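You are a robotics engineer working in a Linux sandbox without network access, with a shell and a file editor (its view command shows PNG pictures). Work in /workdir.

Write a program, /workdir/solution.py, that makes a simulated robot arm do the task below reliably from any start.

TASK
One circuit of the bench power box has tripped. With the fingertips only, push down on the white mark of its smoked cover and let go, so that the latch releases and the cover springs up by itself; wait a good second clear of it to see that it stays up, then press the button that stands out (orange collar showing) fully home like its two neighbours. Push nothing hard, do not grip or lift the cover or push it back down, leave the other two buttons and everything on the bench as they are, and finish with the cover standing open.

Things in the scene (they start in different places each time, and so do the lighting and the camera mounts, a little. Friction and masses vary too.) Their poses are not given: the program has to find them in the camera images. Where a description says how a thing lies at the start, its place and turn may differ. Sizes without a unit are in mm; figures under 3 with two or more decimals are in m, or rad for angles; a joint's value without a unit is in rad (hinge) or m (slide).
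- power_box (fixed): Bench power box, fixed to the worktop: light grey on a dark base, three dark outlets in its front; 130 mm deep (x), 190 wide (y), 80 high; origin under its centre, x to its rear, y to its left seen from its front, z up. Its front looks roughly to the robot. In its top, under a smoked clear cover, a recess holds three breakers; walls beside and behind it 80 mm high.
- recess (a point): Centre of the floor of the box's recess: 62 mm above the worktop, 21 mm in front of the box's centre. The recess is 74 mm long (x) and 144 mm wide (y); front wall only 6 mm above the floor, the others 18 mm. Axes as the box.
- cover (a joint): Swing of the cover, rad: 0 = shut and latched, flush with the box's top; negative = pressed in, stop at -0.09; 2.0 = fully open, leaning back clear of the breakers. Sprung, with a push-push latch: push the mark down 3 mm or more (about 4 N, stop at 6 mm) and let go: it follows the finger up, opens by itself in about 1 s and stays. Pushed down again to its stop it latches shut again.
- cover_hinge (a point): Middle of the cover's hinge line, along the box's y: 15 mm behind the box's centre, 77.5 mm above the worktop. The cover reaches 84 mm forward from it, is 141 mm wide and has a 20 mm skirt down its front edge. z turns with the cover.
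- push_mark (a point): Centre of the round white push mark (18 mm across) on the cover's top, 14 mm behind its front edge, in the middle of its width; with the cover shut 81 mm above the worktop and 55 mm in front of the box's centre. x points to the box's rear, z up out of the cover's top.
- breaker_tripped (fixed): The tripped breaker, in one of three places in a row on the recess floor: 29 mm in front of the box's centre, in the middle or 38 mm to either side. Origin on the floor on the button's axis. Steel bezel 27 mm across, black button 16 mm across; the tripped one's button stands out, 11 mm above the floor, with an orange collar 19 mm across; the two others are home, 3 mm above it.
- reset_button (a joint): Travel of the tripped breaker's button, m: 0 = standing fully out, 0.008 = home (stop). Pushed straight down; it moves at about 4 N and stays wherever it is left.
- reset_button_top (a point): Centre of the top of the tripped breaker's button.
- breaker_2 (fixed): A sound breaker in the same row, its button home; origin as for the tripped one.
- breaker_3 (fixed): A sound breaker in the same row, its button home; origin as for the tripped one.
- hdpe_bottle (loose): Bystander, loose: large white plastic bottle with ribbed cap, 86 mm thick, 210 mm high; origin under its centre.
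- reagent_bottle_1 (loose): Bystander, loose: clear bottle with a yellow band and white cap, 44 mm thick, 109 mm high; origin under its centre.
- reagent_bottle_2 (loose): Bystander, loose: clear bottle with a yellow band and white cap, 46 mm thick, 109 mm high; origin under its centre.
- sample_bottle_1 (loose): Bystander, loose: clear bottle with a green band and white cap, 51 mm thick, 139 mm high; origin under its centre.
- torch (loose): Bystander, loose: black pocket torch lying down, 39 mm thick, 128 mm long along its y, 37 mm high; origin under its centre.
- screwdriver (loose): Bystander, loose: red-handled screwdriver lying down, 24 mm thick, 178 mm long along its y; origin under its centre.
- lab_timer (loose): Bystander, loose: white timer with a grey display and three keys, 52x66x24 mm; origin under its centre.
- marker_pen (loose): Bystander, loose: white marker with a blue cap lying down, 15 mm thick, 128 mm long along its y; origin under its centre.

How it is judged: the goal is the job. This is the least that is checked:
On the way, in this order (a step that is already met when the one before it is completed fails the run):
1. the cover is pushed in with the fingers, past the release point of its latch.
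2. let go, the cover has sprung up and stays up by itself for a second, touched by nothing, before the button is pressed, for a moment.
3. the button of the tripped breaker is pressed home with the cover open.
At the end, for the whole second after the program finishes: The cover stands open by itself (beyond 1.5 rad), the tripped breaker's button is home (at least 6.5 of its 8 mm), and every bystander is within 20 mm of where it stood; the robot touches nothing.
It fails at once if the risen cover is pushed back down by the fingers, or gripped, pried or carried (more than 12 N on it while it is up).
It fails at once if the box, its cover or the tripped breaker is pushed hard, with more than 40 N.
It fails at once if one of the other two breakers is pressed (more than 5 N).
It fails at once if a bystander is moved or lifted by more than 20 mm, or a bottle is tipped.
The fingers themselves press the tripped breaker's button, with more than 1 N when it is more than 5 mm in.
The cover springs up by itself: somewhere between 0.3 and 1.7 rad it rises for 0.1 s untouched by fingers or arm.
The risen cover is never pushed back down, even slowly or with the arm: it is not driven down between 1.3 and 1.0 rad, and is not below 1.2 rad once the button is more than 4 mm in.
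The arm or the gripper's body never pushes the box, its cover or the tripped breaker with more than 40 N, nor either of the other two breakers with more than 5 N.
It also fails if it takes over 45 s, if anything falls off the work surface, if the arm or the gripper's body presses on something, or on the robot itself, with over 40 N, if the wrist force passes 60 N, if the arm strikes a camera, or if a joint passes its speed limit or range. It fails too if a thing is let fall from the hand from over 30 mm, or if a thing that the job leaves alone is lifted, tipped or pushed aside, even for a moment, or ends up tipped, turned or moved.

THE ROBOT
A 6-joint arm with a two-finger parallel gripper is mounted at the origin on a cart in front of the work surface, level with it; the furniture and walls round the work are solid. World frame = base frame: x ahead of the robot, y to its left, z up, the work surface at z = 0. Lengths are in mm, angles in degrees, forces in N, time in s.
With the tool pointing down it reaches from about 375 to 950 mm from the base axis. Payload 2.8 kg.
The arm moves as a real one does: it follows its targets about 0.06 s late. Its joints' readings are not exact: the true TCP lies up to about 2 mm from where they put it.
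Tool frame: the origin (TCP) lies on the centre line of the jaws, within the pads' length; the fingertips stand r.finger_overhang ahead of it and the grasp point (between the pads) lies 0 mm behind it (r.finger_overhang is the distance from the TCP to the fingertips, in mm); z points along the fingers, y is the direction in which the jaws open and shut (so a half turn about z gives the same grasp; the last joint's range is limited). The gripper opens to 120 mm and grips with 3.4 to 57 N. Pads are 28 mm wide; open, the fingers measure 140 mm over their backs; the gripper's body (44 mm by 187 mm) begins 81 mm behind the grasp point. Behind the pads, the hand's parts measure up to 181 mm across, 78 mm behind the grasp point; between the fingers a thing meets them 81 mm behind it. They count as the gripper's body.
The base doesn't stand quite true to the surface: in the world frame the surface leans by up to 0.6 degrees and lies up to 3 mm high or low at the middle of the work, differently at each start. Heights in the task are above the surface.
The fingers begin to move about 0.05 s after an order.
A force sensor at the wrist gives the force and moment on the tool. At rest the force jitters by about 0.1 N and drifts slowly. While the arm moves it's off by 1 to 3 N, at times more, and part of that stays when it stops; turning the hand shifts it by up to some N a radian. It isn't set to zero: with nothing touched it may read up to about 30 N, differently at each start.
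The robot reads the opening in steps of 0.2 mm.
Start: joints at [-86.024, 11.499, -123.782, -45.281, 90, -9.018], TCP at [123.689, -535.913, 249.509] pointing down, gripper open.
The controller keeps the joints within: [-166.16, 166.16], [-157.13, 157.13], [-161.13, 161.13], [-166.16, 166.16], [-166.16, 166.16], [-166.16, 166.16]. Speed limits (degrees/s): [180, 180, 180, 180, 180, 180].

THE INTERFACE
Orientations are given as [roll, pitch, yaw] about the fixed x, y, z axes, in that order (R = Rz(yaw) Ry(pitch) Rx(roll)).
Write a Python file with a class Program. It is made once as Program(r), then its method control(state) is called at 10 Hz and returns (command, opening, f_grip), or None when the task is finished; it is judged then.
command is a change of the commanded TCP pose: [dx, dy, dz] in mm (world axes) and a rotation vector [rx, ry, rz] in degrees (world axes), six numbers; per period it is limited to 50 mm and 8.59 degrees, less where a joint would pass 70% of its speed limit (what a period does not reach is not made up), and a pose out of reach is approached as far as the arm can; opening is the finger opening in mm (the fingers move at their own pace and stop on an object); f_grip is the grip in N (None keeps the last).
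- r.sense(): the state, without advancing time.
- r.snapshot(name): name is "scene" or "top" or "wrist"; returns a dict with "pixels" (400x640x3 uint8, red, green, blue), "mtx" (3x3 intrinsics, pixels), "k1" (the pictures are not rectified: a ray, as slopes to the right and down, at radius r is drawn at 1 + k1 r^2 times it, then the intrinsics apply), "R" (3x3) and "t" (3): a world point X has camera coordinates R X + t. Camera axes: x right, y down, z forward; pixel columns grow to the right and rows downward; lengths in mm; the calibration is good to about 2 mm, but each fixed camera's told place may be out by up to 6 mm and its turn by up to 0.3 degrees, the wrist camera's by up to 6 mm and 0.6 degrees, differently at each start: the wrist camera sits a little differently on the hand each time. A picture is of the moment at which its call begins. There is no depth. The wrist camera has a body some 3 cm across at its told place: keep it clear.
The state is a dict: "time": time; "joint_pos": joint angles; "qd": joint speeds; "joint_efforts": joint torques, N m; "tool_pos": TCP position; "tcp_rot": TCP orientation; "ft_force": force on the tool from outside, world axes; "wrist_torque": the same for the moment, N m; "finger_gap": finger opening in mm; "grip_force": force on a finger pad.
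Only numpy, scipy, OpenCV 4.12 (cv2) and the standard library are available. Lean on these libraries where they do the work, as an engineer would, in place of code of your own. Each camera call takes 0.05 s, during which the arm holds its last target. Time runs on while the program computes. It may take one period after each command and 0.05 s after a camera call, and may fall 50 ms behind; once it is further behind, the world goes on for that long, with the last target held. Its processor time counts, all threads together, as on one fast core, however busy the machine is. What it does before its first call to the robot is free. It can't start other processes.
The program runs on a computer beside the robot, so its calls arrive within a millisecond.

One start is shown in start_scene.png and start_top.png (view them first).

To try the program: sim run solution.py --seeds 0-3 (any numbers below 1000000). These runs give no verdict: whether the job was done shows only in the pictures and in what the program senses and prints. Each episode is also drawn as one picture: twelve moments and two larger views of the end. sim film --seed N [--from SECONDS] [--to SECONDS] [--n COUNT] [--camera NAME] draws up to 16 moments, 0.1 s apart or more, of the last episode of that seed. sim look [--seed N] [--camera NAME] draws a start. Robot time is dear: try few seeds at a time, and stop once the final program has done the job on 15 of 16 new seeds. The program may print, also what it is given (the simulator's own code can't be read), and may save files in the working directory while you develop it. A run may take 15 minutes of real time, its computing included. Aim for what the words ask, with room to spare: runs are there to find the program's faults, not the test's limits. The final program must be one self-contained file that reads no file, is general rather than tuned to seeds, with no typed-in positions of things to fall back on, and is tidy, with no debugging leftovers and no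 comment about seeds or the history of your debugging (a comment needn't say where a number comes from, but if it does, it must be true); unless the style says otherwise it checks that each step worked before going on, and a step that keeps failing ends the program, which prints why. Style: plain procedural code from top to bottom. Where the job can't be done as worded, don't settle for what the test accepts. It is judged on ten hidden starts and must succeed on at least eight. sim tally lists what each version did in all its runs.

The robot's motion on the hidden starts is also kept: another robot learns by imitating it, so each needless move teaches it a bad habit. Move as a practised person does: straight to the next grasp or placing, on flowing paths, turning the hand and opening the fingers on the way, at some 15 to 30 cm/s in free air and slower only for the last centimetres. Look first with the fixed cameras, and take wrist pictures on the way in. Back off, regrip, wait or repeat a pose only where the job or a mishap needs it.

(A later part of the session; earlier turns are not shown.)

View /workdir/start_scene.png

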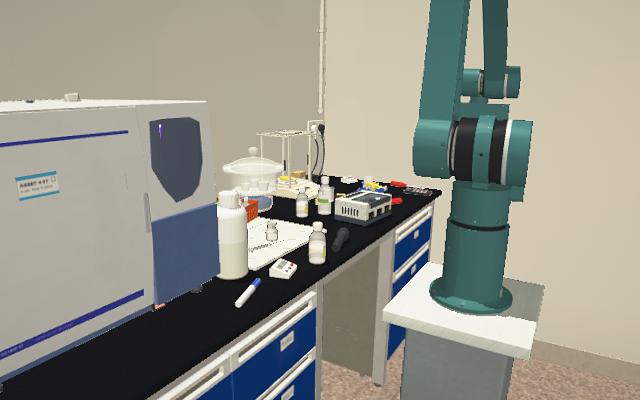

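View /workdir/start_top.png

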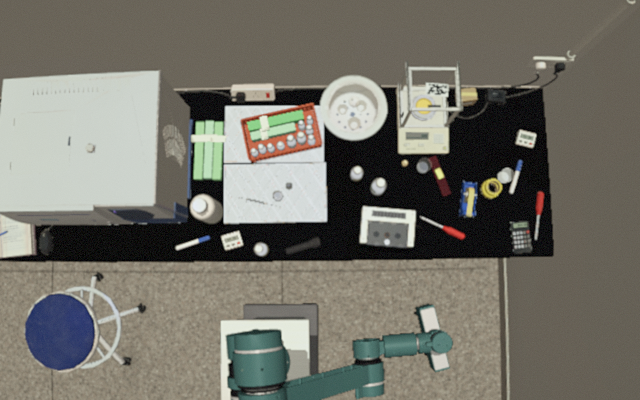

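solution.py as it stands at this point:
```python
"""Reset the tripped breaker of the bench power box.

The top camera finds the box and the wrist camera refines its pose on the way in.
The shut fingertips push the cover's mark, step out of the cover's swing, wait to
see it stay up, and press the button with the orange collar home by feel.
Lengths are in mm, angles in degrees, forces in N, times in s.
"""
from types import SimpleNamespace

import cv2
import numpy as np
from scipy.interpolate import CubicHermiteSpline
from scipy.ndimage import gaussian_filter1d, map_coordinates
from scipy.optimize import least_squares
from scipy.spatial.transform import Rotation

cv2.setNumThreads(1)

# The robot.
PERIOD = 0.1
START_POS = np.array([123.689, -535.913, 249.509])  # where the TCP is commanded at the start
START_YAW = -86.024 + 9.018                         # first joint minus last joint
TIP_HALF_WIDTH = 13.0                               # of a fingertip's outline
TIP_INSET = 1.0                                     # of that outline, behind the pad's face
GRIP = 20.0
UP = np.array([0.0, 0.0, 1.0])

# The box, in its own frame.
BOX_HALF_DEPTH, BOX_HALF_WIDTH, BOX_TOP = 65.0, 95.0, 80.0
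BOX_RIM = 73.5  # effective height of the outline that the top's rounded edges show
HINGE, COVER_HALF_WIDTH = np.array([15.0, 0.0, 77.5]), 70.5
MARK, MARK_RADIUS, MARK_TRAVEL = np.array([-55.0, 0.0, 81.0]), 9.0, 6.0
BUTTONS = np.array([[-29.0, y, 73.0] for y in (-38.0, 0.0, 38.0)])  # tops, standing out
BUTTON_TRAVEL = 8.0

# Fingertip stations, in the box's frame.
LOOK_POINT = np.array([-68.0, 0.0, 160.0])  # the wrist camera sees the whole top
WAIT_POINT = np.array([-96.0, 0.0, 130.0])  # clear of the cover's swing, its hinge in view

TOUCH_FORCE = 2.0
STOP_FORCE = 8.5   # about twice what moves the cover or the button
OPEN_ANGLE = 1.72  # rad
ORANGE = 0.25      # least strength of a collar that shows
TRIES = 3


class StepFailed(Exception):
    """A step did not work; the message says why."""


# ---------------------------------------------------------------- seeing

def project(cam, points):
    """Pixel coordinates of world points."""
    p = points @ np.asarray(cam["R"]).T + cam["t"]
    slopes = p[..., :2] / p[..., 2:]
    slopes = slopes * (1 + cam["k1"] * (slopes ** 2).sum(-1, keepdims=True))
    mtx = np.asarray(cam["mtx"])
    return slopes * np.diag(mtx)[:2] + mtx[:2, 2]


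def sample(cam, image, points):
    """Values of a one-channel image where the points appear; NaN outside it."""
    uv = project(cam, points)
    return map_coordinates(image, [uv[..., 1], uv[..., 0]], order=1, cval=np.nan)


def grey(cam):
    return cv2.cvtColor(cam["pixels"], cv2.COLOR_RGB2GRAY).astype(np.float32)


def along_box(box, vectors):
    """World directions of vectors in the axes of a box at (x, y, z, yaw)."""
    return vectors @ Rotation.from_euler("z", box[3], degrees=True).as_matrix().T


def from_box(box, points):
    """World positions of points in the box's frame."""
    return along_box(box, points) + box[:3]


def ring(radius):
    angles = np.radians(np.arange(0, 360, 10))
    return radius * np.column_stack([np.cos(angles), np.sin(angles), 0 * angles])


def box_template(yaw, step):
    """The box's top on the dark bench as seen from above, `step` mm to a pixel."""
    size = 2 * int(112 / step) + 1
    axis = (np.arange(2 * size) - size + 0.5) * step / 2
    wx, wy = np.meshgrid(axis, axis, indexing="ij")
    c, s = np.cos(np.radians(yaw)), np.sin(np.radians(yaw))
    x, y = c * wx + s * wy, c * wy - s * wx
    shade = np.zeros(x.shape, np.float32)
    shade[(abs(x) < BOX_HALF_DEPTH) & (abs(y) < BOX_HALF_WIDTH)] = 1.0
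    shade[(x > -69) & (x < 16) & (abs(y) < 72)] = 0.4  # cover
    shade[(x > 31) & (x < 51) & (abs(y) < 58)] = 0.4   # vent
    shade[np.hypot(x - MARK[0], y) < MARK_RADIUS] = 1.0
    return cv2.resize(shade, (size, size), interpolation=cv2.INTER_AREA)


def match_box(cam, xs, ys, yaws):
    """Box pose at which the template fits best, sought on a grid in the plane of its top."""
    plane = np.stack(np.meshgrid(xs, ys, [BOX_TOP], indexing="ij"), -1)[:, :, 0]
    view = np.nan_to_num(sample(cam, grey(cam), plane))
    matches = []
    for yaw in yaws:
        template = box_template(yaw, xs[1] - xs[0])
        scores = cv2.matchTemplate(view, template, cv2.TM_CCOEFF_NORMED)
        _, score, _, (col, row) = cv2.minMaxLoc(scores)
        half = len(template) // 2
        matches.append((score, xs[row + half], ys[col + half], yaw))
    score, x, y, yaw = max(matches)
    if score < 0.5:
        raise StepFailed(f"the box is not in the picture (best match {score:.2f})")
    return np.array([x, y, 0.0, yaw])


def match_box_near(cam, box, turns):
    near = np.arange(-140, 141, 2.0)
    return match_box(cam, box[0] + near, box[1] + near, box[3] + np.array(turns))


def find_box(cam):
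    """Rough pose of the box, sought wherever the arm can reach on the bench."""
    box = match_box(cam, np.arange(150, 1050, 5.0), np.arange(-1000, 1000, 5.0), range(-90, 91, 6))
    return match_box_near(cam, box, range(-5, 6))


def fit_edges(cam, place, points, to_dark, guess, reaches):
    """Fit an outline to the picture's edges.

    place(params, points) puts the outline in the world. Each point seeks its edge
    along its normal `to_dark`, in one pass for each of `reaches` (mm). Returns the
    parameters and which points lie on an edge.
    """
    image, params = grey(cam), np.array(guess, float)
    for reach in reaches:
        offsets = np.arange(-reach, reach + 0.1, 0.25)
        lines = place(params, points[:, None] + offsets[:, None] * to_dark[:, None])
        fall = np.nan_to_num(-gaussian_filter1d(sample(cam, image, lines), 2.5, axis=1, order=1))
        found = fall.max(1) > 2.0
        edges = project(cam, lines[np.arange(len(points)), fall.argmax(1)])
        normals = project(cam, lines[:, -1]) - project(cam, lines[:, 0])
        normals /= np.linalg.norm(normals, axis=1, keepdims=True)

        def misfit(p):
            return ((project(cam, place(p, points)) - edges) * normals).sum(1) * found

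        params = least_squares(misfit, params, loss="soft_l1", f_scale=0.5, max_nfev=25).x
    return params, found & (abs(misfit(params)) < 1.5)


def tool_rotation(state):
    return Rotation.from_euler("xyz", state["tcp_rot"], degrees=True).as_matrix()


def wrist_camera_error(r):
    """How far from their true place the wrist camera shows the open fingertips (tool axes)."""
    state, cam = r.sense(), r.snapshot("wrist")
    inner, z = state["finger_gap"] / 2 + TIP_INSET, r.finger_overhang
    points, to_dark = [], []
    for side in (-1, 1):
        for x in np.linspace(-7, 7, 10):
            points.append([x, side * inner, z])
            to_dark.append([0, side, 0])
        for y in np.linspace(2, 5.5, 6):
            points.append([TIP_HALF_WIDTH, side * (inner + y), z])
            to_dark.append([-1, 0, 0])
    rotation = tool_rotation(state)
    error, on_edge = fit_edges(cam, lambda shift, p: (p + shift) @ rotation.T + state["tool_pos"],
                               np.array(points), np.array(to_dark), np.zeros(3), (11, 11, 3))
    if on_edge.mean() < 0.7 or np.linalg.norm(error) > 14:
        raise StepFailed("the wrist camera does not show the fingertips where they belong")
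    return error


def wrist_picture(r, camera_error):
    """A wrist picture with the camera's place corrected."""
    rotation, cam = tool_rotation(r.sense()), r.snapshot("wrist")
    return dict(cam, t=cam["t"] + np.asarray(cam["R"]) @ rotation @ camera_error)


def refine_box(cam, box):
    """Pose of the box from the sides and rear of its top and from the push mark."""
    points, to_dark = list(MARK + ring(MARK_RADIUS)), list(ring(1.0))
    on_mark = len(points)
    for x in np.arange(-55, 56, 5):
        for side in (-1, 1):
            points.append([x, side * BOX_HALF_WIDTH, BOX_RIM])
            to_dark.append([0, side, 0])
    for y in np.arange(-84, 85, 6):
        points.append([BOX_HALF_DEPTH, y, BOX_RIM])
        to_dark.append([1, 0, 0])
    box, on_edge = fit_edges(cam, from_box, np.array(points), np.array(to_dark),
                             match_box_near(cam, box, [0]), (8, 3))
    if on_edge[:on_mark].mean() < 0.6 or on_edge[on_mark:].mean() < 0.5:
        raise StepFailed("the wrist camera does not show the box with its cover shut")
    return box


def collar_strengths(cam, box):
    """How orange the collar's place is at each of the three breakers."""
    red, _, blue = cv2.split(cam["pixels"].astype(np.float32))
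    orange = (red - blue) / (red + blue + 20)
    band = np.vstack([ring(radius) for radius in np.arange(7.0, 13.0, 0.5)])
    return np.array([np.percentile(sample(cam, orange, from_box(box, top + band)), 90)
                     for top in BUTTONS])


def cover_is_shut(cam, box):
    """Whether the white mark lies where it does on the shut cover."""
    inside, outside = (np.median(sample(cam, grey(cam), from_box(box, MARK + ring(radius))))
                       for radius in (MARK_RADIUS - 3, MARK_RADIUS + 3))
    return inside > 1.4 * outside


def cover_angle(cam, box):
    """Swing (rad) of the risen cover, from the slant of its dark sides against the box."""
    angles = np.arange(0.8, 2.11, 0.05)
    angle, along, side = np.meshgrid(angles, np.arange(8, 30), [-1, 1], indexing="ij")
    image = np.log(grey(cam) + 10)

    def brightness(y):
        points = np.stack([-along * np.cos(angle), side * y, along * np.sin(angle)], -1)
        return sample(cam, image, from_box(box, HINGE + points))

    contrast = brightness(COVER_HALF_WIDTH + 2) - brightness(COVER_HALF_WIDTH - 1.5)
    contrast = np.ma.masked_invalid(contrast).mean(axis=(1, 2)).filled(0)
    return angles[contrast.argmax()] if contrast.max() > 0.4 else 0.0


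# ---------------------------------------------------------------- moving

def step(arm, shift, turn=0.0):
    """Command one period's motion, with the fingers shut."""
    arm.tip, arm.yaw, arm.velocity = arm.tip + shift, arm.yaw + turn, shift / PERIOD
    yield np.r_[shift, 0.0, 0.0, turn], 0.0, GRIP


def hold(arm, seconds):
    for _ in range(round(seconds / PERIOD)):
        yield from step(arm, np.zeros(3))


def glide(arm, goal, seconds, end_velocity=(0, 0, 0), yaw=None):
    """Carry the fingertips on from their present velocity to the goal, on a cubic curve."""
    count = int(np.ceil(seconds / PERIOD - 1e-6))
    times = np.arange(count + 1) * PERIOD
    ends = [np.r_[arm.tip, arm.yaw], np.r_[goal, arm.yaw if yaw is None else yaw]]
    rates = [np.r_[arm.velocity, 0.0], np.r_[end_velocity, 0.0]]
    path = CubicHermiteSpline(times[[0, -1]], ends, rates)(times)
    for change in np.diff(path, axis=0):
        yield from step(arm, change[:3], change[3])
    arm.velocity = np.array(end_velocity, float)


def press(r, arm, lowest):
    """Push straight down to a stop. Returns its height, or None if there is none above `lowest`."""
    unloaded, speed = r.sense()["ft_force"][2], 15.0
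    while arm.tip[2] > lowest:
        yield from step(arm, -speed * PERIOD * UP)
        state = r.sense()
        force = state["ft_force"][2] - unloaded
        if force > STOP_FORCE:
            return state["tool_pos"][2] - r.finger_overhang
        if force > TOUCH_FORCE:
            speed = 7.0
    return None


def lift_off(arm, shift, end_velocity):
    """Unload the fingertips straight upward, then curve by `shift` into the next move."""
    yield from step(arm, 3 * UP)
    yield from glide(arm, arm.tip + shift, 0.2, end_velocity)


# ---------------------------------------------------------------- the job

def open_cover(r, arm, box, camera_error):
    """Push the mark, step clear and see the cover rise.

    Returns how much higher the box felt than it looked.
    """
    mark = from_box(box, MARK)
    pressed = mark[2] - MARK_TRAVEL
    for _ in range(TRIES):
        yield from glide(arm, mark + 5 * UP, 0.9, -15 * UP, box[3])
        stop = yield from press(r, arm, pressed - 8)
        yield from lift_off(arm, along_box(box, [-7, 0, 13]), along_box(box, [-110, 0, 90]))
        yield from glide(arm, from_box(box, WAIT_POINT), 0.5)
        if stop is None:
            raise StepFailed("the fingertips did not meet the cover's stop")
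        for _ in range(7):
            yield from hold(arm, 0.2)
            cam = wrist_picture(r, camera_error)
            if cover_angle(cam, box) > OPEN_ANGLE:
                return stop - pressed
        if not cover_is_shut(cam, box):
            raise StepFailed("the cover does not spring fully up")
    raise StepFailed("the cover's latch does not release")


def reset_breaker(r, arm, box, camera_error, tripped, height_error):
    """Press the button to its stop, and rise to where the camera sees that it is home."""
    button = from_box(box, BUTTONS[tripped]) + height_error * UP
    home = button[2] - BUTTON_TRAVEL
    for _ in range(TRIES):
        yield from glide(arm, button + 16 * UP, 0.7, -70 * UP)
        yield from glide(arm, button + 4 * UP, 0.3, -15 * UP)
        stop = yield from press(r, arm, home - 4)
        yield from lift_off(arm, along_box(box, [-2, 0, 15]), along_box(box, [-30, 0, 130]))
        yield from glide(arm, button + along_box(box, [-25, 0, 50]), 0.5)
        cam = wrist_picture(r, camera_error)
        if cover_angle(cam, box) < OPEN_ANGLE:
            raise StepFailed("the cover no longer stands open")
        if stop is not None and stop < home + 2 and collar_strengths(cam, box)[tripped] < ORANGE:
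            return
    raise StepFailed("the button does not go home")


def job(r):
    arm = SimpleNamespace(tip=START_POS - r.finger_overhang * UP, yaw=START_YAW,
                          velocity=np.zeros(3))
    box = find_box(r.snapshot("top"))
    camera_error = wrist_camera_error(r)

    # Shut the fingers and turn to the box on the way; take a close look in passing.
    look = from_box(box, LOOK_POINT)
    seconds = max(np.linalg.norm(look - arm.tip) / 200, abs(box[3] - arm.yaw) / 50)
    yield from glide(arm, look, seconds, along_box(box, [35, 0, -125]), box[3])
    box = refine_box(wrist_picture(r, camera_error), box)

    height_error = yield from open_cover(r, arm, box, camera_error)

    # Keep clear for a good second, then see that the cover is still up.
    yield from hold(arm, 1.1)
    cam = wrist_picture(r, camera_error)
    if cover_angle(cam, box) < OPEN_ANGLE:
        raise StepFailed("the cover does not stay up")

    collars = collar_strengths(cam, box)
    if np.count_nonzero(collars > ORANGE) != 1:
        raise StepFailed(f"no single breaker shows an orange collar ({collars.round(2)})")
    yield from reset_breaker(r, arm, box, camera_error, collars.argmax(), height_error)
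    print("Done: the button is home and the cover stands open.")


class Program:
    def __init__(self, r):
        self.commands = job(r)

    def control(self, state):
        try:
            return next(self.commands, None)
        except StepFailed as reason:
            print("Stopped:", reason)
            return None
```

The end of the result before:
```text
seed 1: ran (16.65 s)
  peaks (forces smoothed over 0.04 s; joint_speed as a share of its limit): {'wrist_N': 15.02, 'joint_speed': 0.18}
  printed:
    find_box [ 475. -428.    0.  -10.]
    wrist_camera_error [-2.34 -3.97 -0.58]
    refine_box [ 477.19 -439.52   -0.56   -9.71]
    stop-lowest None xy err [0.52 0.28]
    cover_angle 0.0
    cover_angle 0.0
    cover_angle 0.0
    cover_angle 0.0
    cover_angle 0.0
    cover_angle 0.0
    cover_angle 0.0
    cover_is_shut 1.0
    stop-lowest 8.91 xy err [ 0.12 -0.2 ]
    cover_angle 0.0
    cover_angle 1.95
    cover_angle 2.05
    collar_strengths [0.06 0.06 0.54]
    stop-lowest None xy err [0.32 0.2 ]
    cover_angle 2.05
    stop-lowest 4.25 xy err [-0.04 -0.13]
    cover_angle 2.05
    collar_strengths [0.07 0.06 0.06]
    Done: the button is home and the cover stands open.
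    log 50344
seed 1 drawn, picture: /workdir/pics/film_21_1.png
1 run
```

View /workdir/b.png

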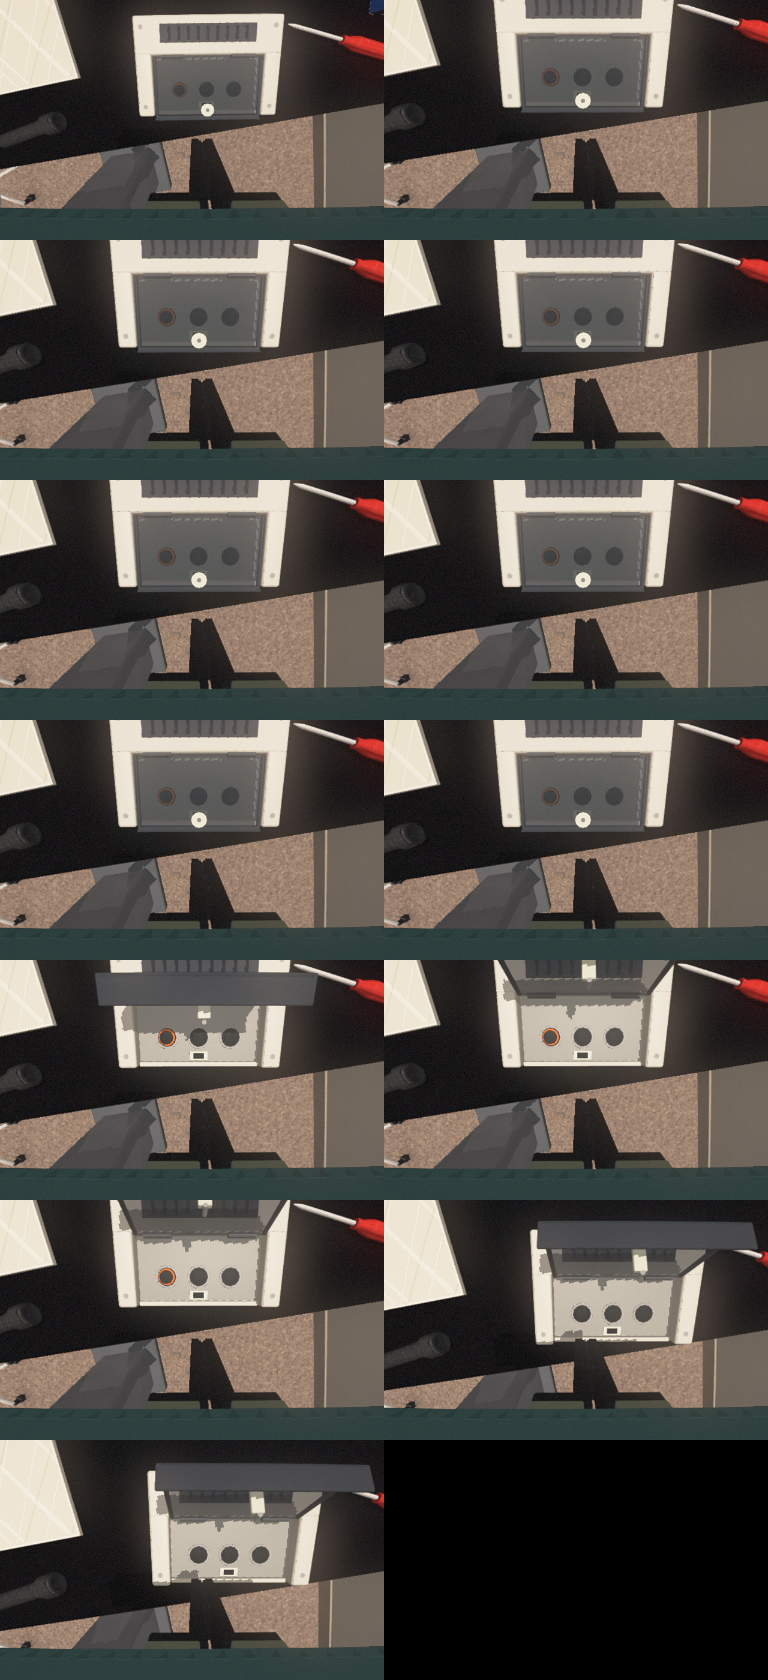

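```bash
cd /workdir; python3 - <<'E'
s=open('solution.py').read()
a="        if stop is not None and stop < home + 2 and collar_strengths(cam, box)[tripped] < ORANGE:\n"
assert a in s
s=s.replace(a,"        deep_enough = stop is not None and stop < home + 1.2\n        if deep_enough and collar_strengths(cam, box)[tripped] < ORANGE:\n")
open('solution.py','w').write(s)
E
cat solution.py; sim run solution.py --seeds 100-107
```

```text
"""Reset the tripped breaker of the bench power box.

The top camera finds the box and the wrist camera refines its pose on the way in.
The shut fingertips push the cover's mark, step out of the cover's swing, wait to
see it stay up, and press the button with the orange collar home by feel.
Lengths are in mm, angles in degrees, forces in N, times in s.
"""
from types import SimpleNamespace

import cv2
import numpy as np
from scipy.interpolate import CubicHermiteSpline
from scipy.ndimage import gaussian_filter1d, map_coordinates
from scipy.optimize import least_squares
from scipy.spatial.transform import Rotation

cv2.setNumThreads(1)

# The robot.
PERIOD = 0.1
START_POS = np.array([123.689, -535.913, 249.509])  # where the TCP is commanded at the start
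START_YAW = -86.024 + 9.018                         # first joint minus last joint
TIP_HALF_WIDTH = 13.0                               # of a fingertip's outline
TIP_INSET = 1.0                                     # of that outline, behind the pad's face
GRIP = 20.0
UP = np.array([0.0, 0.0, 1.0])

# The box, in its own frame.
BOX_HALF_DEPTH, BOX_HALF_WIDTH, BOX_TOP = 65.0, 95.0, 80.0
BOX_RIM = 73.5  # effective height of the outline that the top's rounded edges show
HINGE, COVER_HALF_WIDTH = np.array([15.0, 0.0, 77.5]), 70.5
MARK, MARK_RADIUS, MARK_TRAVEL = np.array([-55.0, 0.0, 81.0]), 9.0, 6.0
BUTTONS = np.array([[-29.0, y, 73.0] for y in (-38.0, 0.0, 38.0)])  # tops, standing out
BUTTON_TRAVEL = 8.0

# Fingertip stations, in the box's frame.
LOOK_POINT = np.array([-68.0, 0.0, 160.0])  # the wrist camera sees the whole top
WAIT_POINT = np.array([-96.0, 0.0, 130.0])  # clear of the cover's swing, its hinge in view

TOUCH_FORCE = 2.0
STOP_FORCE = 8.5   # about twice what moves the cover or the button
OPEN_ANGLE = 1.72  # rad
ORANGE = 0.25      # least strength of a collar that shows
TRIES = 3


class StepFailed(Exception):
    """A step did not work; the message says why."""


# ---------------------------------------------------------------- seeing

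def project(cam, points):
    """Pixel coordinates of world points."""
    p = points @ np.asarray(cam["R"]).T + cam["t"]
    slopes = p[..., :2] / p[..., 2:]
    slopes = slopes * (1 + cam["k1"] * (slopes ** 2).sum(-1, keepdims=True))
    mtx = np.asarray(cam["mtx"])
    return slopes * np.diag(mtx)[:2] + mtx[:2, 2]


def sample(cam, image, points):
    """Values of a one-channel image where the points appear; NaN outside it."""
    uv = project(cam, points)
    return map_coordinates(image, [uv[..., 1], uv[..., 0]], order=1, cval=np.nan)


def grey(cam):
    return cv2.cvtColor(cam["pixels"], cv2.COLOR_RGB2GRAY).astype(np.float32)


def along_box(box, vectors):
    """World directions of vectors in the axes of a box at (x, y, z, yaw)."""
    return vectors @ Rotation.from_euler("z", box[3], degrees=True).as_matrix().T


def from_box(box, points):
    """World positions of points in the box's frame."""
    return along_box(box, points) + box[:3]


def ring(radius):
    angles = np.radians(np.arange(0, 360, 10))
    return radius * np.column_stack([np.cos(angles), np.sin(angles), 0 * angles])


def box_template(yaw, step):
    """The box's top on the dark bench as seen from above, `step` mm to a pixel."""
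    size = 2 * int(112 / step) + 1
    axis = (np.arange(2 * size) - size + 0.5) * step / 2
    wx, wy = np.meshgrid(axis, axis, indexing="ij")
    c, s = np.cos(np.radians(yaw)), np.sin(np.radians(yaw))
    x, y = c * wx + s * wy, c * wy - s * wx
    shade = np.zeros(x.shape, np.float32)
    shade[(abs(x) < BOX_HALF_DEPTH) & (abs(y) < BOX_HALF_WIDTH)] = 1.0
    shade[(x > -69) & (x < 16) & (abs(y) < 72)] = 0.4  # cover
    shade[(x > 31) & (x < 51) & (abs(y) < 58)] = 0.4   # vent
    shade[np.hypot(x - MARK[0], y) < MARK_RADIUS] = 1.0
    return cv2.resize(shade, (size, size), interpolation=cv2.INTER_AREA)


def match_box(cam, xs, ys, yaws):
    """Box pose at which the template fits best, sought on a grid in the plane of its top."""
    plane = np.stack(np.meshgrid(xs, ys, [BOX_TOP], indexing="ij"), -1)[:, :, 0]
    view = np.nan_to_num(sample(cam, grey(cam), plane))
    matches = []
    for yaw in yaws:
        template = box_template(yaw, xs[1] - xs[0])
        scores = cv2.matchTemplate(view, template, cv2.TM_CCOEFF_NORMED)
        _, score, _, (col, row) = cv2.minMaxLoc(scores)
        half = len(template) // 2
        matches.append((score, xs[row + half], ys[col + half], yaw))
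    score, x, y, yaw = max(matches)
    if score < 0.5:
        raise StepFailed(f"the box is not in the picture (best match {score:.2f})")
    return np.array([x, y, 0.0, yaw])


def match_box_near(cam, box, turns):
    near = np.arange(-140, 141, 2.0)
    return match_box(cam, box[0] + near, box[1] + near, box[3] + np.array(turns))


def find_box(cam):
    """Rough pose of the box, sought wherever the arm can reach on the bench."""
    box = match_box(cam, np.arange(150, 1050, 5.0), np.arange(-1000, 1000, 5.0), range(-90, 91, 6))
    return match_box_near(cam, box, range(-5, 6))


def fit_edges(cam, place, points, to_dark, guess, reaches):
    """Fit an outline to the picture's edges.

    place(params, points) puts the outline in the world. Each point seeks its edge
    along its normal `to_dark`, in one pass for each of `reaches` (mm). Returns the
    parameters and which points lie on an edge.
    """
    image, params = grey(cam), np.array(guess, float)
    for reach in reaches:
        offsets = np.arange(-reach, reach + 0.1, 0.25)
        lines = place(params, points[:, None] + offsets[:, None] * to_dark[:, None])
        fall = np.nan_to_num(-gaussian_filter1d(sample(cam, image, lines), 2.5, axis=1, order=1))
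        found = fall.max(1) > 2.0
        edges = project(cam, lines[np.arange(len(points)), fall.argmax(1)])
        normals = project(cam, lines[:, -1]) - project(cam, lines[:, 0])
        normals /= np.linalg.norm(normals, axis=1, keepdims=True)

        def misfit(p):
            return ((project(cam, place(p, points)) - edges) * normals).sum(1) * found

        params = least_squares(misfit, params, loss="soft_l1", f_scale=0.5, max_nfev=25).x
    return params, found & (abs(misfit(params)) < 1.5)


def tool_rotation(state):
    return Rotation.from_euler("xyz", state["tcp_rot"], degrees=True).as_matrix()


def wrist_camera_error(r):
    """How far from their true place the wrist camera shows the open fingertips (tool axes)."""
    state, cam = r.sense(), r.snapshot("wrist")
    inner, z = state["finger_gap"] / 2 + TIP_INSET, r.finger_overhang
    points, to_dark = [], []
    for side in (-1, 1):
        for x in np.linspace(-7, 7, 10):
            points.append([x, side * inner, z])
            to_dark.append([0, side, 0])
        for y in np.linspace(2, 5.5, 6):
            points.append([TIP_HALF_WIDTH, side * (inner + y), z])
            to_dark.append([-1, 0, 0])
    rotation = tool_rotation(state)
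    error, on_edge = fit_edges(cam, lambda shift, p: (p + shift) @ rotation.T + state["tool_pos"],
                               np.array(points), np.array(to_dark), np.zeros(3), (11, 11, 3))
    if on_edge.mean() < 0.7 or np.linalg.norm(error) > 14:
        raise StepFailed("the wrist camera does not show the fingertips where they belong")
    return error


def wrist_picture(r, camera_error):
    """A wrist picture with the camera's place corrected."""
    rotation, cam = tool_rotation(r.sense()), r.snapshot("wrist")
    return dict(cam, t=cam["t"] + np.asarray(cam["R"]) @ rotation @ camera_error)


def refine_box(cam, box):
    """Pose of the box from the sides and rear of its top and from the push mark."""
    points, to_dark = list(MARK + ring(MARK_RADIUS)), list(ring(1.0))
    on_mark = len(points)
    for x in np.arange(-55, 56, 5):
        for side in (-1, 1):
            points.append([x, side * BOX_HALF_WIDTH, BOX_RIM])
            to_dark.append([0, side, 0])
    for y in np.arange(-84, 85, 6):
        points.append([BOX_HALF_DEPTH, y, BOX_RIM])
        to_dark.append([1, 0, 0])
    box, on_edge = fit_edges(cam, from_box, np.array(points), np.array(to_dark),
                             match_box_near(cam, box, [0]), (8, 3))
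    if on_edge[:on_mark].mean() < 0.6 or on_edge[on_mark:].mean() < 0.5:
        raise StepFailed("the wrist camera does not show the box with its cover shut")
    return box


def collar_strengths(cam, box):
    """How orange the collar's place is at each of the three breakers."""
    red, _, blue = cv2.split(cam["pixels"].astype(np.float32))
    orange = (red - blue) / (red + blue + 20)
    band = np.vstack([ring(radius) for radius in np.arange(7.0, 13.0, 0.5)])
    return np.array([np.percentile(sample(cam, orange, from_box(box, top + band)), 90)
                     for top in BUTTONS])


def cover_is_shut(cam, box):
    """Whether the white mark lies where it does on the shut cover."""
    inside, outside = (np.median(sample(cam, grey(cam), from_box(box, MARK + ring(radius))))
                       for radius in (MARK_RADIUS - 3, MARK_RADIUS + 3))
    return inside > 1.4 * outside


def cover_angle(cam, box):
    """Swing (rad) of the risen cover, from the slant of its dark sides against the box."""
    angles = np.arange(0.8, 2.11, 0.05)
    angle, along, side = np.meshgrid(angles, np.arange(8, 30), [-1, 1], indexing="ij")
    image = np.log(grey(cam) + 10)

    def brightness(y):
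        points = np.stack([-along * np.cos(angle), side * y, along * np.sin(angle)], -1)
        return sample(cam, image, from_box(box, HINGE + points))

    contrast = brightness(COVER_HALF_WIDTH + 2) - brightness(COVER_HALF_WIDTH - 1.5)
    contrast = np.ma.masked_invalid(contrast).mean(axis=(1, 2)).filled(0)
    return angles[contrast.argmax()] if contrast.max() > 0.4 else 0.0


# ---------------------------------------------------------------- moving

def step(arm, shift, turn=0.0):
    """Command one period's motion, with the fingers shut."""
    arm.tip, arm.yaw, arm.velocity = arm.tip + shift, arm.yaw + turn, shift / PERIOD
    yield np.r_[shift, 0.0, 0.0, turn], 0.0, GRIP


def hold(arm, seconds):
    for _ in range(round(seconds / PERIOD)):
        yield from step(arm, np.zeros(3))


def glide(arm, goal, seconds, end_velocity=(0, 0, 0), yaw=None):
    """Carry the fingertips on from their present velocity to the goal, on a cubic curve."""
    count = int(np.ceil(seconds / PERIOD - 1e-6))
    times = np.arange(count + 1) * PERIOD
    ends = [np.r_[arm.tip, arm.yaw], np.r_[goal, arm.yaw if yaw is None else yaw]]
    rates = [np.r_[arm.velocity, 0.0], np.r_[end_velocity, 0.0]]
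    path = CubicHermiteSpline(times[[0, -1]], ends, rates)(times)
    for change in np.diff(path, axis=0):
        yield from step(arm, change[:3], change[3])
    arm.velocity = np.array(end_velocity, float)


def press(r, arm, lowest):
    """Push straight down to a stop. Returns its height, or None if there is none above `lowest`."""
    unloaded, speed = r.sense()["ft_force"][2], 15.0
    while arm.tip[2] > lowest:
        yield from step(arm, -speed * PERIOD * UP)
        state = r.sense()
        force = state["ft_force"][2] - unloaded
        if force > STOP_FORCE:
            return state["tool_pos"][2] - r.finger_overhang
        if force > TOUCH_FORCE:
            speed = 7.0
    return None


def lift_off(arm, shift, end_velocity):
    """Unload the fingertips straight upward, then curve by `shift` into the next move."""
    yield from step(arm, 3 * UP)
    yield from glide(arm, arm.tip + shift, 0.2, end_velocity)


# ---------------------------------------------------------------- the job

def open_cover(r, arm, box, camera_error):
    """Push the mark, step clear and see the cover rise.

    Returns how much higher the box felt than it looked.
    """
    mark = from_box(box, MARK)
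    pressed = mark[2] - MARK_TRAVEL
    for _ in range(TRIES):
        yield from glide(arm, mark + 5 * UP, 0.9, -15 * UP, box[3])
        stop = yield from press(r, arm, pressed - 8)
        yield from lift_off(arm, along_box(box, [-7, 0, 13]), along_box(box, [-110, 0, 90]))
        yield from glide(arm, from_box(box, WAIT_POINT), 0.5)
        if stop is None:
            raise StepFailed("the fingertips did not meet the cover's stop")
        for _ in range(7):
            yield from hold(arm, 0.2)
            cam = wrist_picture(r, camera_error)
            if cover_angle(cam, box) > OPEN_ANGLE:
                return stop - pressed
        if not cover_is_shut(cam, box):
            raise StepFailed("the cover does not spring fully up")
    raise StepFailed("the cover's latch does not release")


def reset_breaker(r, arm, box, camera_error, tripped, height_error):
    """Press the button to its stop, and rise to where the camera sees that it is home."""
    button = from_box(box, BUTTONS[tripped]) + height_error * UP
    home = button[2] - BUTTON_TRAVEL
    for _ in range(TRIES):
        yield from glide(arm, button + 16 * UP, 0.7, -70 * UP)
        yield from glide(arm, button + 4 * UP, 0.3, -15 * UP)
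        stop = yield from press(r, arm, home - 4)
        yield from lift_off(arm, along_box(box, [-2, 0, 15]), along_box(box, [-30, 0, 130]))
        yield from glide(arm, button + along_box(box, [-25, 0, 50]), 0.5)
        cam = wrist_picture(r, camera_error)
        if cover_angle(cam, box) < OPEN_ANGLE:
            raise StepFailed("the cover no longer stands open")
        deep_enough = stop is not None and stop < home + 1.2
        if deep_enough and collar_strengths(cam, box)[tripped] < ORANGE:
            return
    raise StepFailed("the button does not go home")


def job(r):
    arm = SimpleNamespace(tip=START_POS - r.finger_overhang * UP, yaw=START_YAW,
                          velocity=np.zeros(3))
    box = find_box(r.snapshot("top"))
    camera_error = wrist_camera_error(r)

    # Shut the fingers and turn to the box on the way; take a close look in passing.
    look = from_box(box, LOOK_POINT)
    seconds = max(np.linalg.norm(look - arm.tip) / 200, abs(box[3] - arm.yaw) / 50)
    yield from glide(arm, look, seconds, along_box(box, [35, 0, -125]), box[3])
    box = refine_box(wrist_picture(r, camera_error), box)

    height_error = yield from open_cover(r, arm, box, camera_error)

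    # Keep clear for a good second, then see that the cover is still up.
    yield from hold(arm, 1.1)
    cam = wrist_picture(r, camera_error)
    if cover_angle(cam, box) < OPEN_ANGLE:
        raise StepFailed("the cover does not stay up")

    collars = collar_strengths(cam, box)
    if np.count_nonzero(collars > ORANGE) != 1:
        raise StepFailed(f"no single breaker shows an orange collar ({collars.round(2)})")
    yield from reset_breaker(r, arm, box, camera_error, collars.argmax(), height_error)
    print("Done: the button is home and the cover stands open.")


class Program:
    def __init__(self, r):
        self.commands = job(r)

    def control(self, state):
        try:
            return next(self.commands, None)
        except StepFailed as reason:
            print("Stopped:", reason)
            return None
seed 100: ran (10.85 s)
  peaks (forces smoothed over 0.04 s; joint_speed as a share of its limit): {'wrist_N': 14.53, 'joint_speed': 0.16}
  printed:
    Done: the button is home and the cover stands open.
seed 101: ran (11.35 s)
  peaks (forces smoothed over 0.04 s; joint_speed as a share of its limit): {'wrist_N': 19.96, 'joint_speed': 0.17}
  printed:
    Done: the button is home and the cover stands open.
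seed 102: ran (11.15 s)
  peaks (forces smoothed over 0.04 s; joint_speed as a share of its limit): {'wrist_N': 16.99, 'joint_speed': 0.16}
  printed:
    Done: the button is home and the cover stands open.
seed 103: ran (10.55 s)
  peaks (forces smoothed over 0.04 s; joint_speed as a share of its limit): {'wrist_N': 13.12, 'joint_speed': 0.25}
  printed:
    Done: the button is home and the cover stands open.
seed 104: ran (11.05 s)
  peaks (forces smoothed over 0.04 s; joint_speed as a share of its limit): {'wrist_N': 16.21, 'joint_speed': 0.17}
  printed:
    Done: the button is home and the cover stands open.
seed 105: ran (11.45 s)
  peaks (forces smoothed over 0.04 s; joint_speed as a share of its limit): {'wrist_N': 18.71, 'joint_speed': 0.17}
  printed:
    Done: the button is home and the cover stands open.
seed 106: ran (10.85 s)
  peaks (forces smoothed over 0.04 s; joint_speed as a share of its limit): {'wrist_N': 19.04, 'joint_speed': 0.24}
  printed:
    Done: the button is home and the cover stands open.
seed 107: ran (11.05 s)
  peaks (forces smoothed over 0.04 s; joint_speed as a share of its limit): {'wrist_N': 20.49, 'joint_speed': 0.17}
  printed:
    Done: the button is home and the cover stands open.
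seed 100 drawn, picture: /workdir/pics/film_29_100.png
seed 101 drawn, picture: /workdir/pics/film_29_101.png
seed 102 drawn, picture: /workdir/pics/film_29_102.png
seed 103 drawn, picture: /workdir/pics/film_29_103.png
seed 104 drawn, picture: /workdir/pics/film_29_104.png
seed 105 drawn, picture: /workdir/pics/film_29_105.png
seed 106 drawn, picture: /workdir/pics/film_29_106.png
seed 107 drawn, picture: /workdir/pics/film_29_107.png
8 run
```

```bash
cd /workdir; sim run solution.py --seeds 108-115 | grep -v drawn; python3 - <<'E'
import cv2,glob,numpy as np
o=[]
for s in range(100,116):
    a=cv2.imread(glob.glob(f'pics/film_*_{s}.png')[0]); o.append(np.hstack([a[675:975,100:560],a[775:1075,820:1120]]))
cv2.imwrite('a.png',cv2.resize(np.vstack([np.hstack(o[i:i+2]) for i in range(0,16,2)]),None,fx=.85,fy=.85,interpolation=cv2.INTER_AREA))
E
sim film --seed 107 --from 3.4 --to 5.8 --n 16 --camera wrist; sim tally
```

View /workdir/a.png

```text
seed 108: ran (11.05 s)
  peaks (forces smoothed over 0.04 s; joint_speed as a share of its limit): {'wrist_N': 17.31, 'joint_speed': 0.16}
  printed:
    Done: the button is home and the cover stands open.
seed 109: ran (11.05 s)
  peaks (forces smoothed over 0.04 s; joint_speed as a share of its limit): {'wrist_N': 14.35, 'joint_speed': 0.17}
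  printed:
    Done: the button is home and the cover stands open.
seed 110: ran (11.25 s)
  peaks (forces smoothed over 0.04 s; joint_speed as a share of its limit): {'wrist_N': 16.05, 'joint_speed': 0.17}
  printed:
    Done: the button is home and the cover stands open.
seed 111: ran (10.85 s)
  peaks (forces smoothed over 0.04 s; joint_speed as a share of its limit): {'wrist_N': 14.89, 'joint_speed': 0.21}
  printed:
    Done: the button is home and the cover stands open.
seed 112: ran (10.65 s)
  peaks (forces smoothed over 0.04 s; joint_speed as a share of its limit): {'wrist_N': 17.67, 'joint_speed': 0.21}
  printed:
    Done: the button is home and the cover stands open.
seed 113: ran (11.15 s)
  peaks (forces smoothed over 0.04 s; joint_speed as a share of its limit): {'wrist_N': 15.88, 'joint_speed': 0.16}
  printed:
    Done: the button is home and the cover stands open.
seed 114: ran (10.75 s)
  peaks (forces smoothed over 0.04 s; joint_speed as a share of its limit): {'wrist_N': 16.26, 'joint_speed': 0.18}
  printed:
    Done: the button is home and the cover stands open.
seed 115: ran (11.05 s)
  peaks (forces smoothed over 0.04 s; joint_speed as a share of its limit): {'wrist_N': 15.17, 'joint_speed': 0.24}
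  printed:
    Done: the button is home and the cover stands open.
8 run
picture: /workdir/pics/part_0_107.png
version 1, cap.py: 8 runs, on seeds 0-7; peak wrist force 1 N, highest fall 0 mm, largest shift of a thing to be left alone 0 mm
version 2, ex.py: 1 runs, on seeds 0; peak wrist force 4 N, highest fall 0 mm, largest shift of a thing to be left alone 0 mm
version 3, dev.py: 1 runs, on seeds 0; peak wrist force 18 N, highest fall 0 mm, largest shift of a thing to be left alone 0 mm
version 4, dev.py: 7 runs, on seeds 1-7; peak wrist force 17 N, highest fall 0 mm, largest shift of a thing to be left alone 0 mm
version 5, dev.py: 3 runs, on seeds 5-7; peak wrist force 20 N, highest fall 0 mm, largest shift of a thing to be left alone 0 mm
version 6, dev.py: 1 runs, on seeds 1; peak wrist force 15 N, highest fall 0 mm, largest shift of a thing to be left alone 0 mm
version 7, solution.py as it stands: 16 runs, on seeds 100-115; peak wrist force 20 N, highest fall 0 mm, largest shift of a thing to be left alone 0 mm
```

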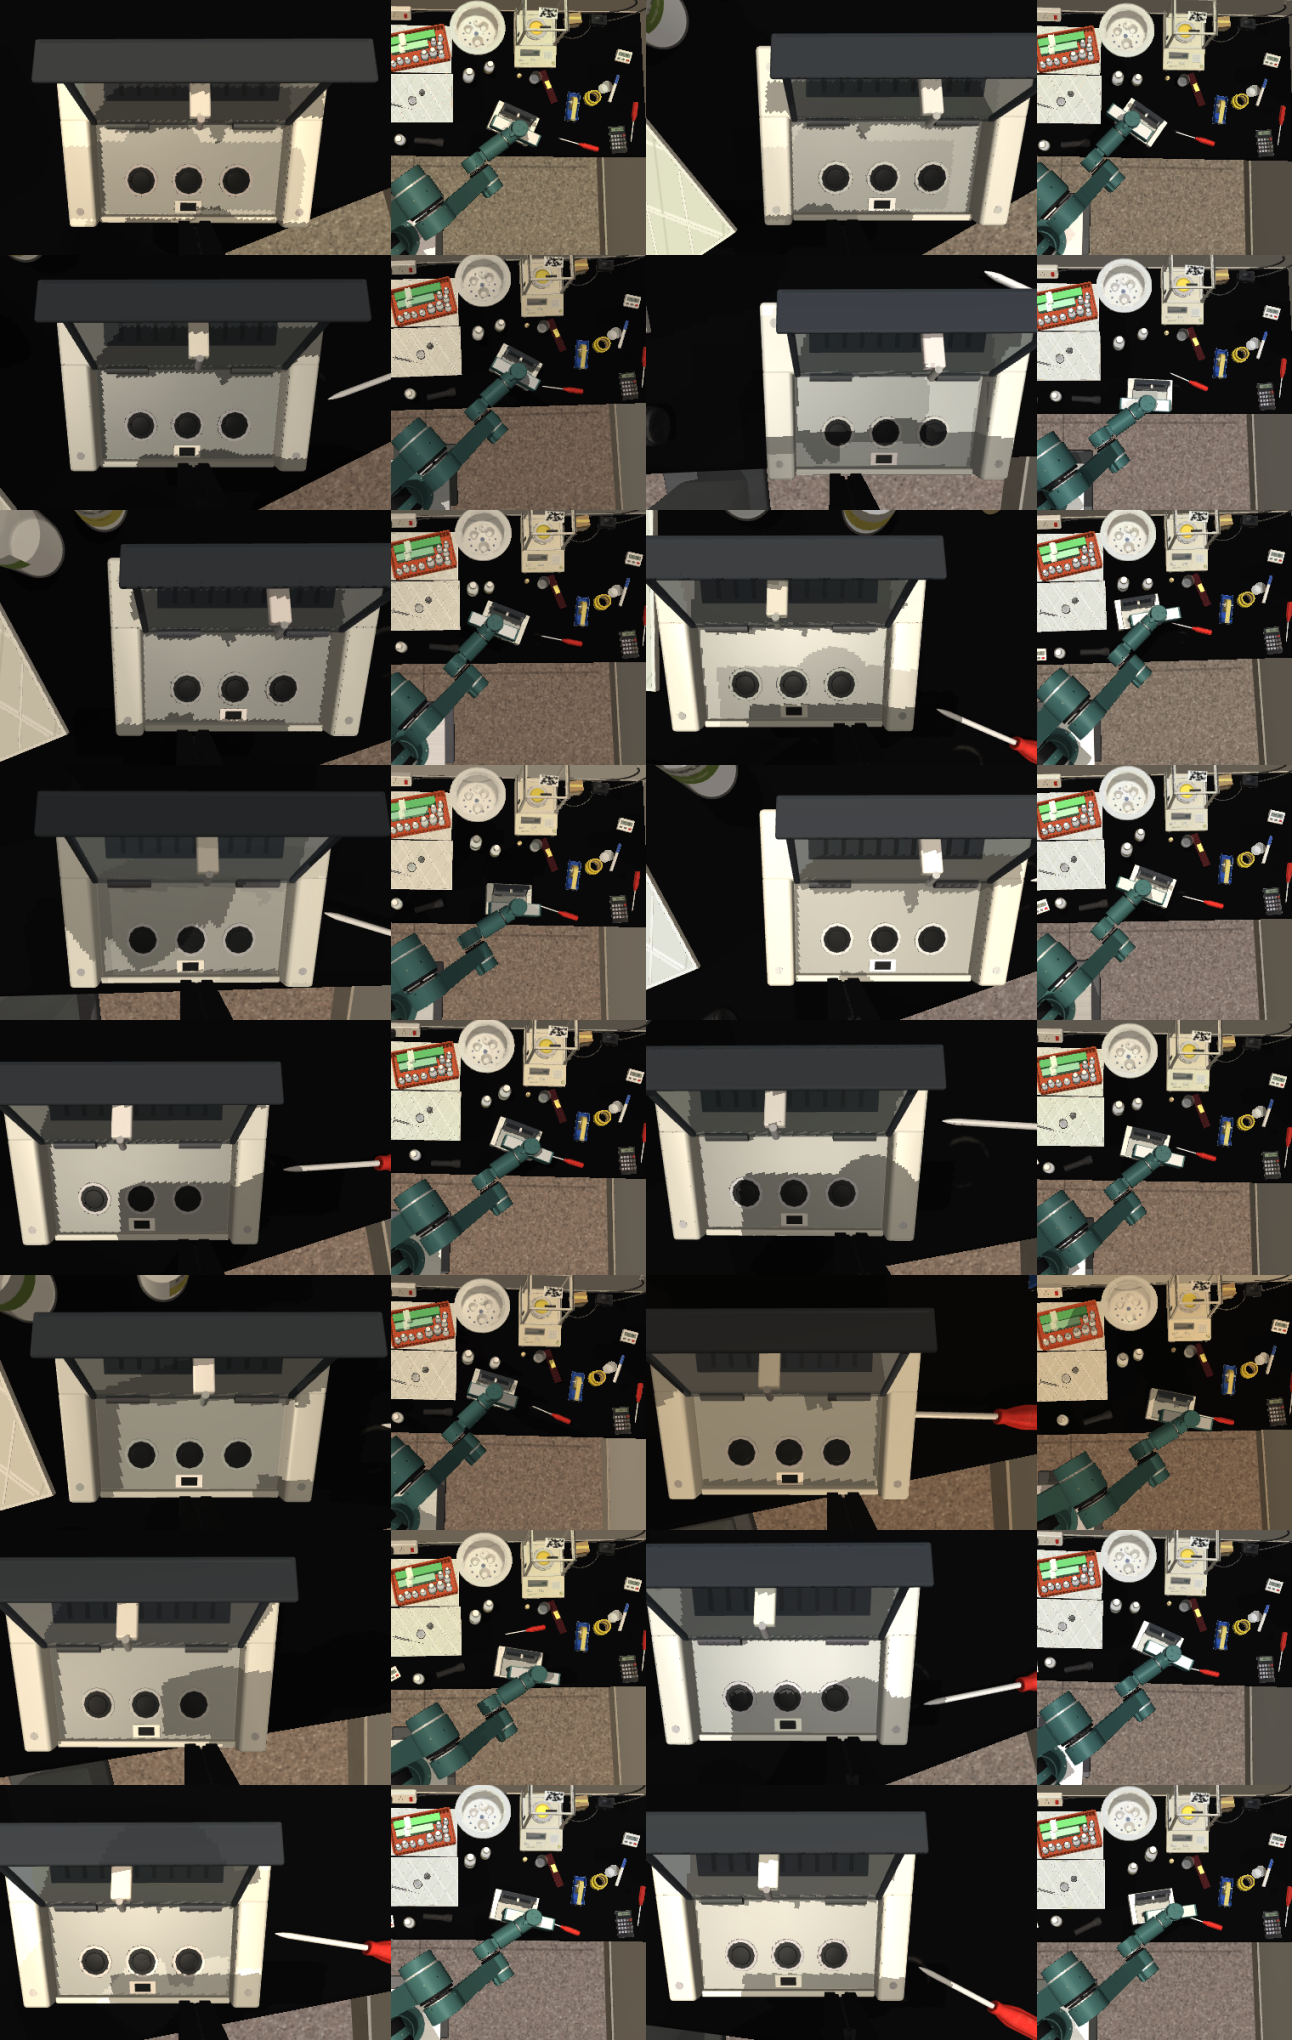

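View /workdir/pics/part_0_107.png

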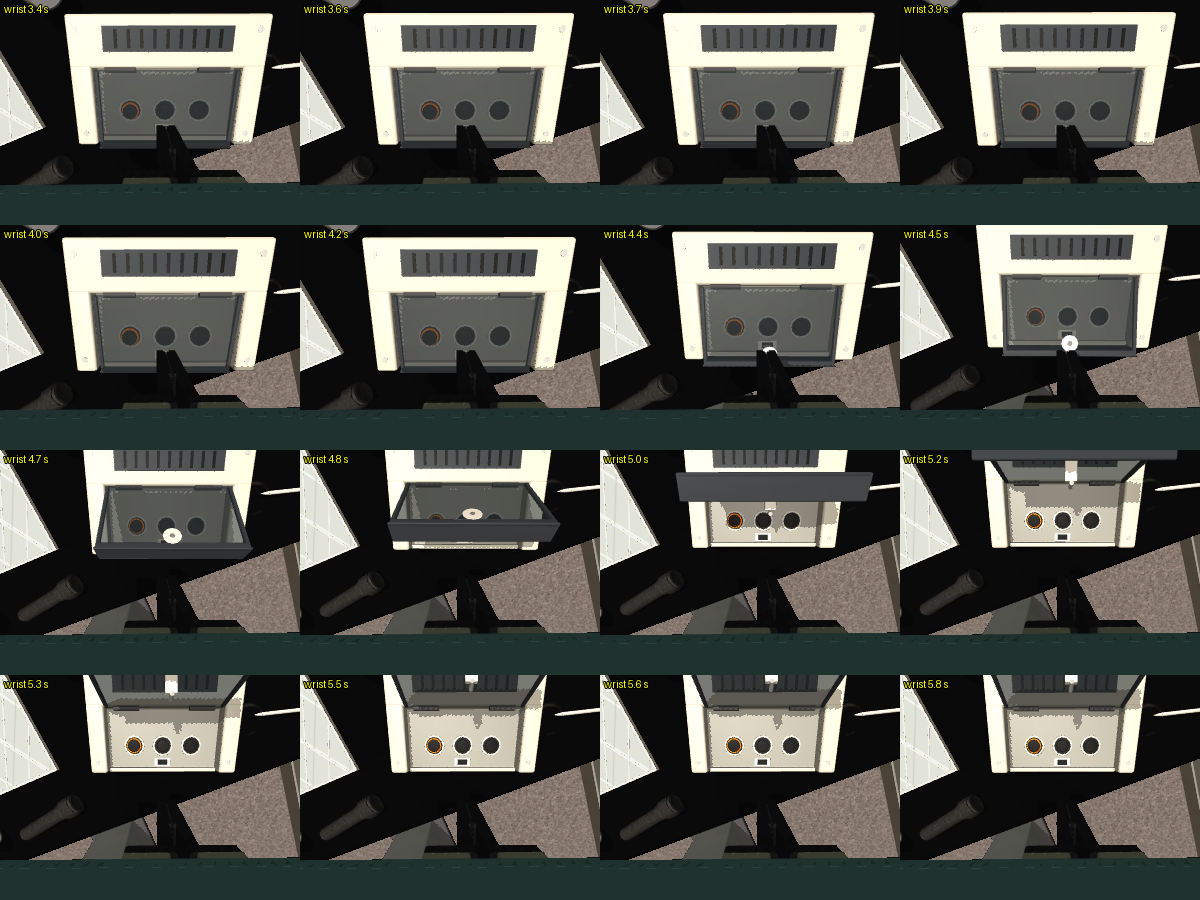

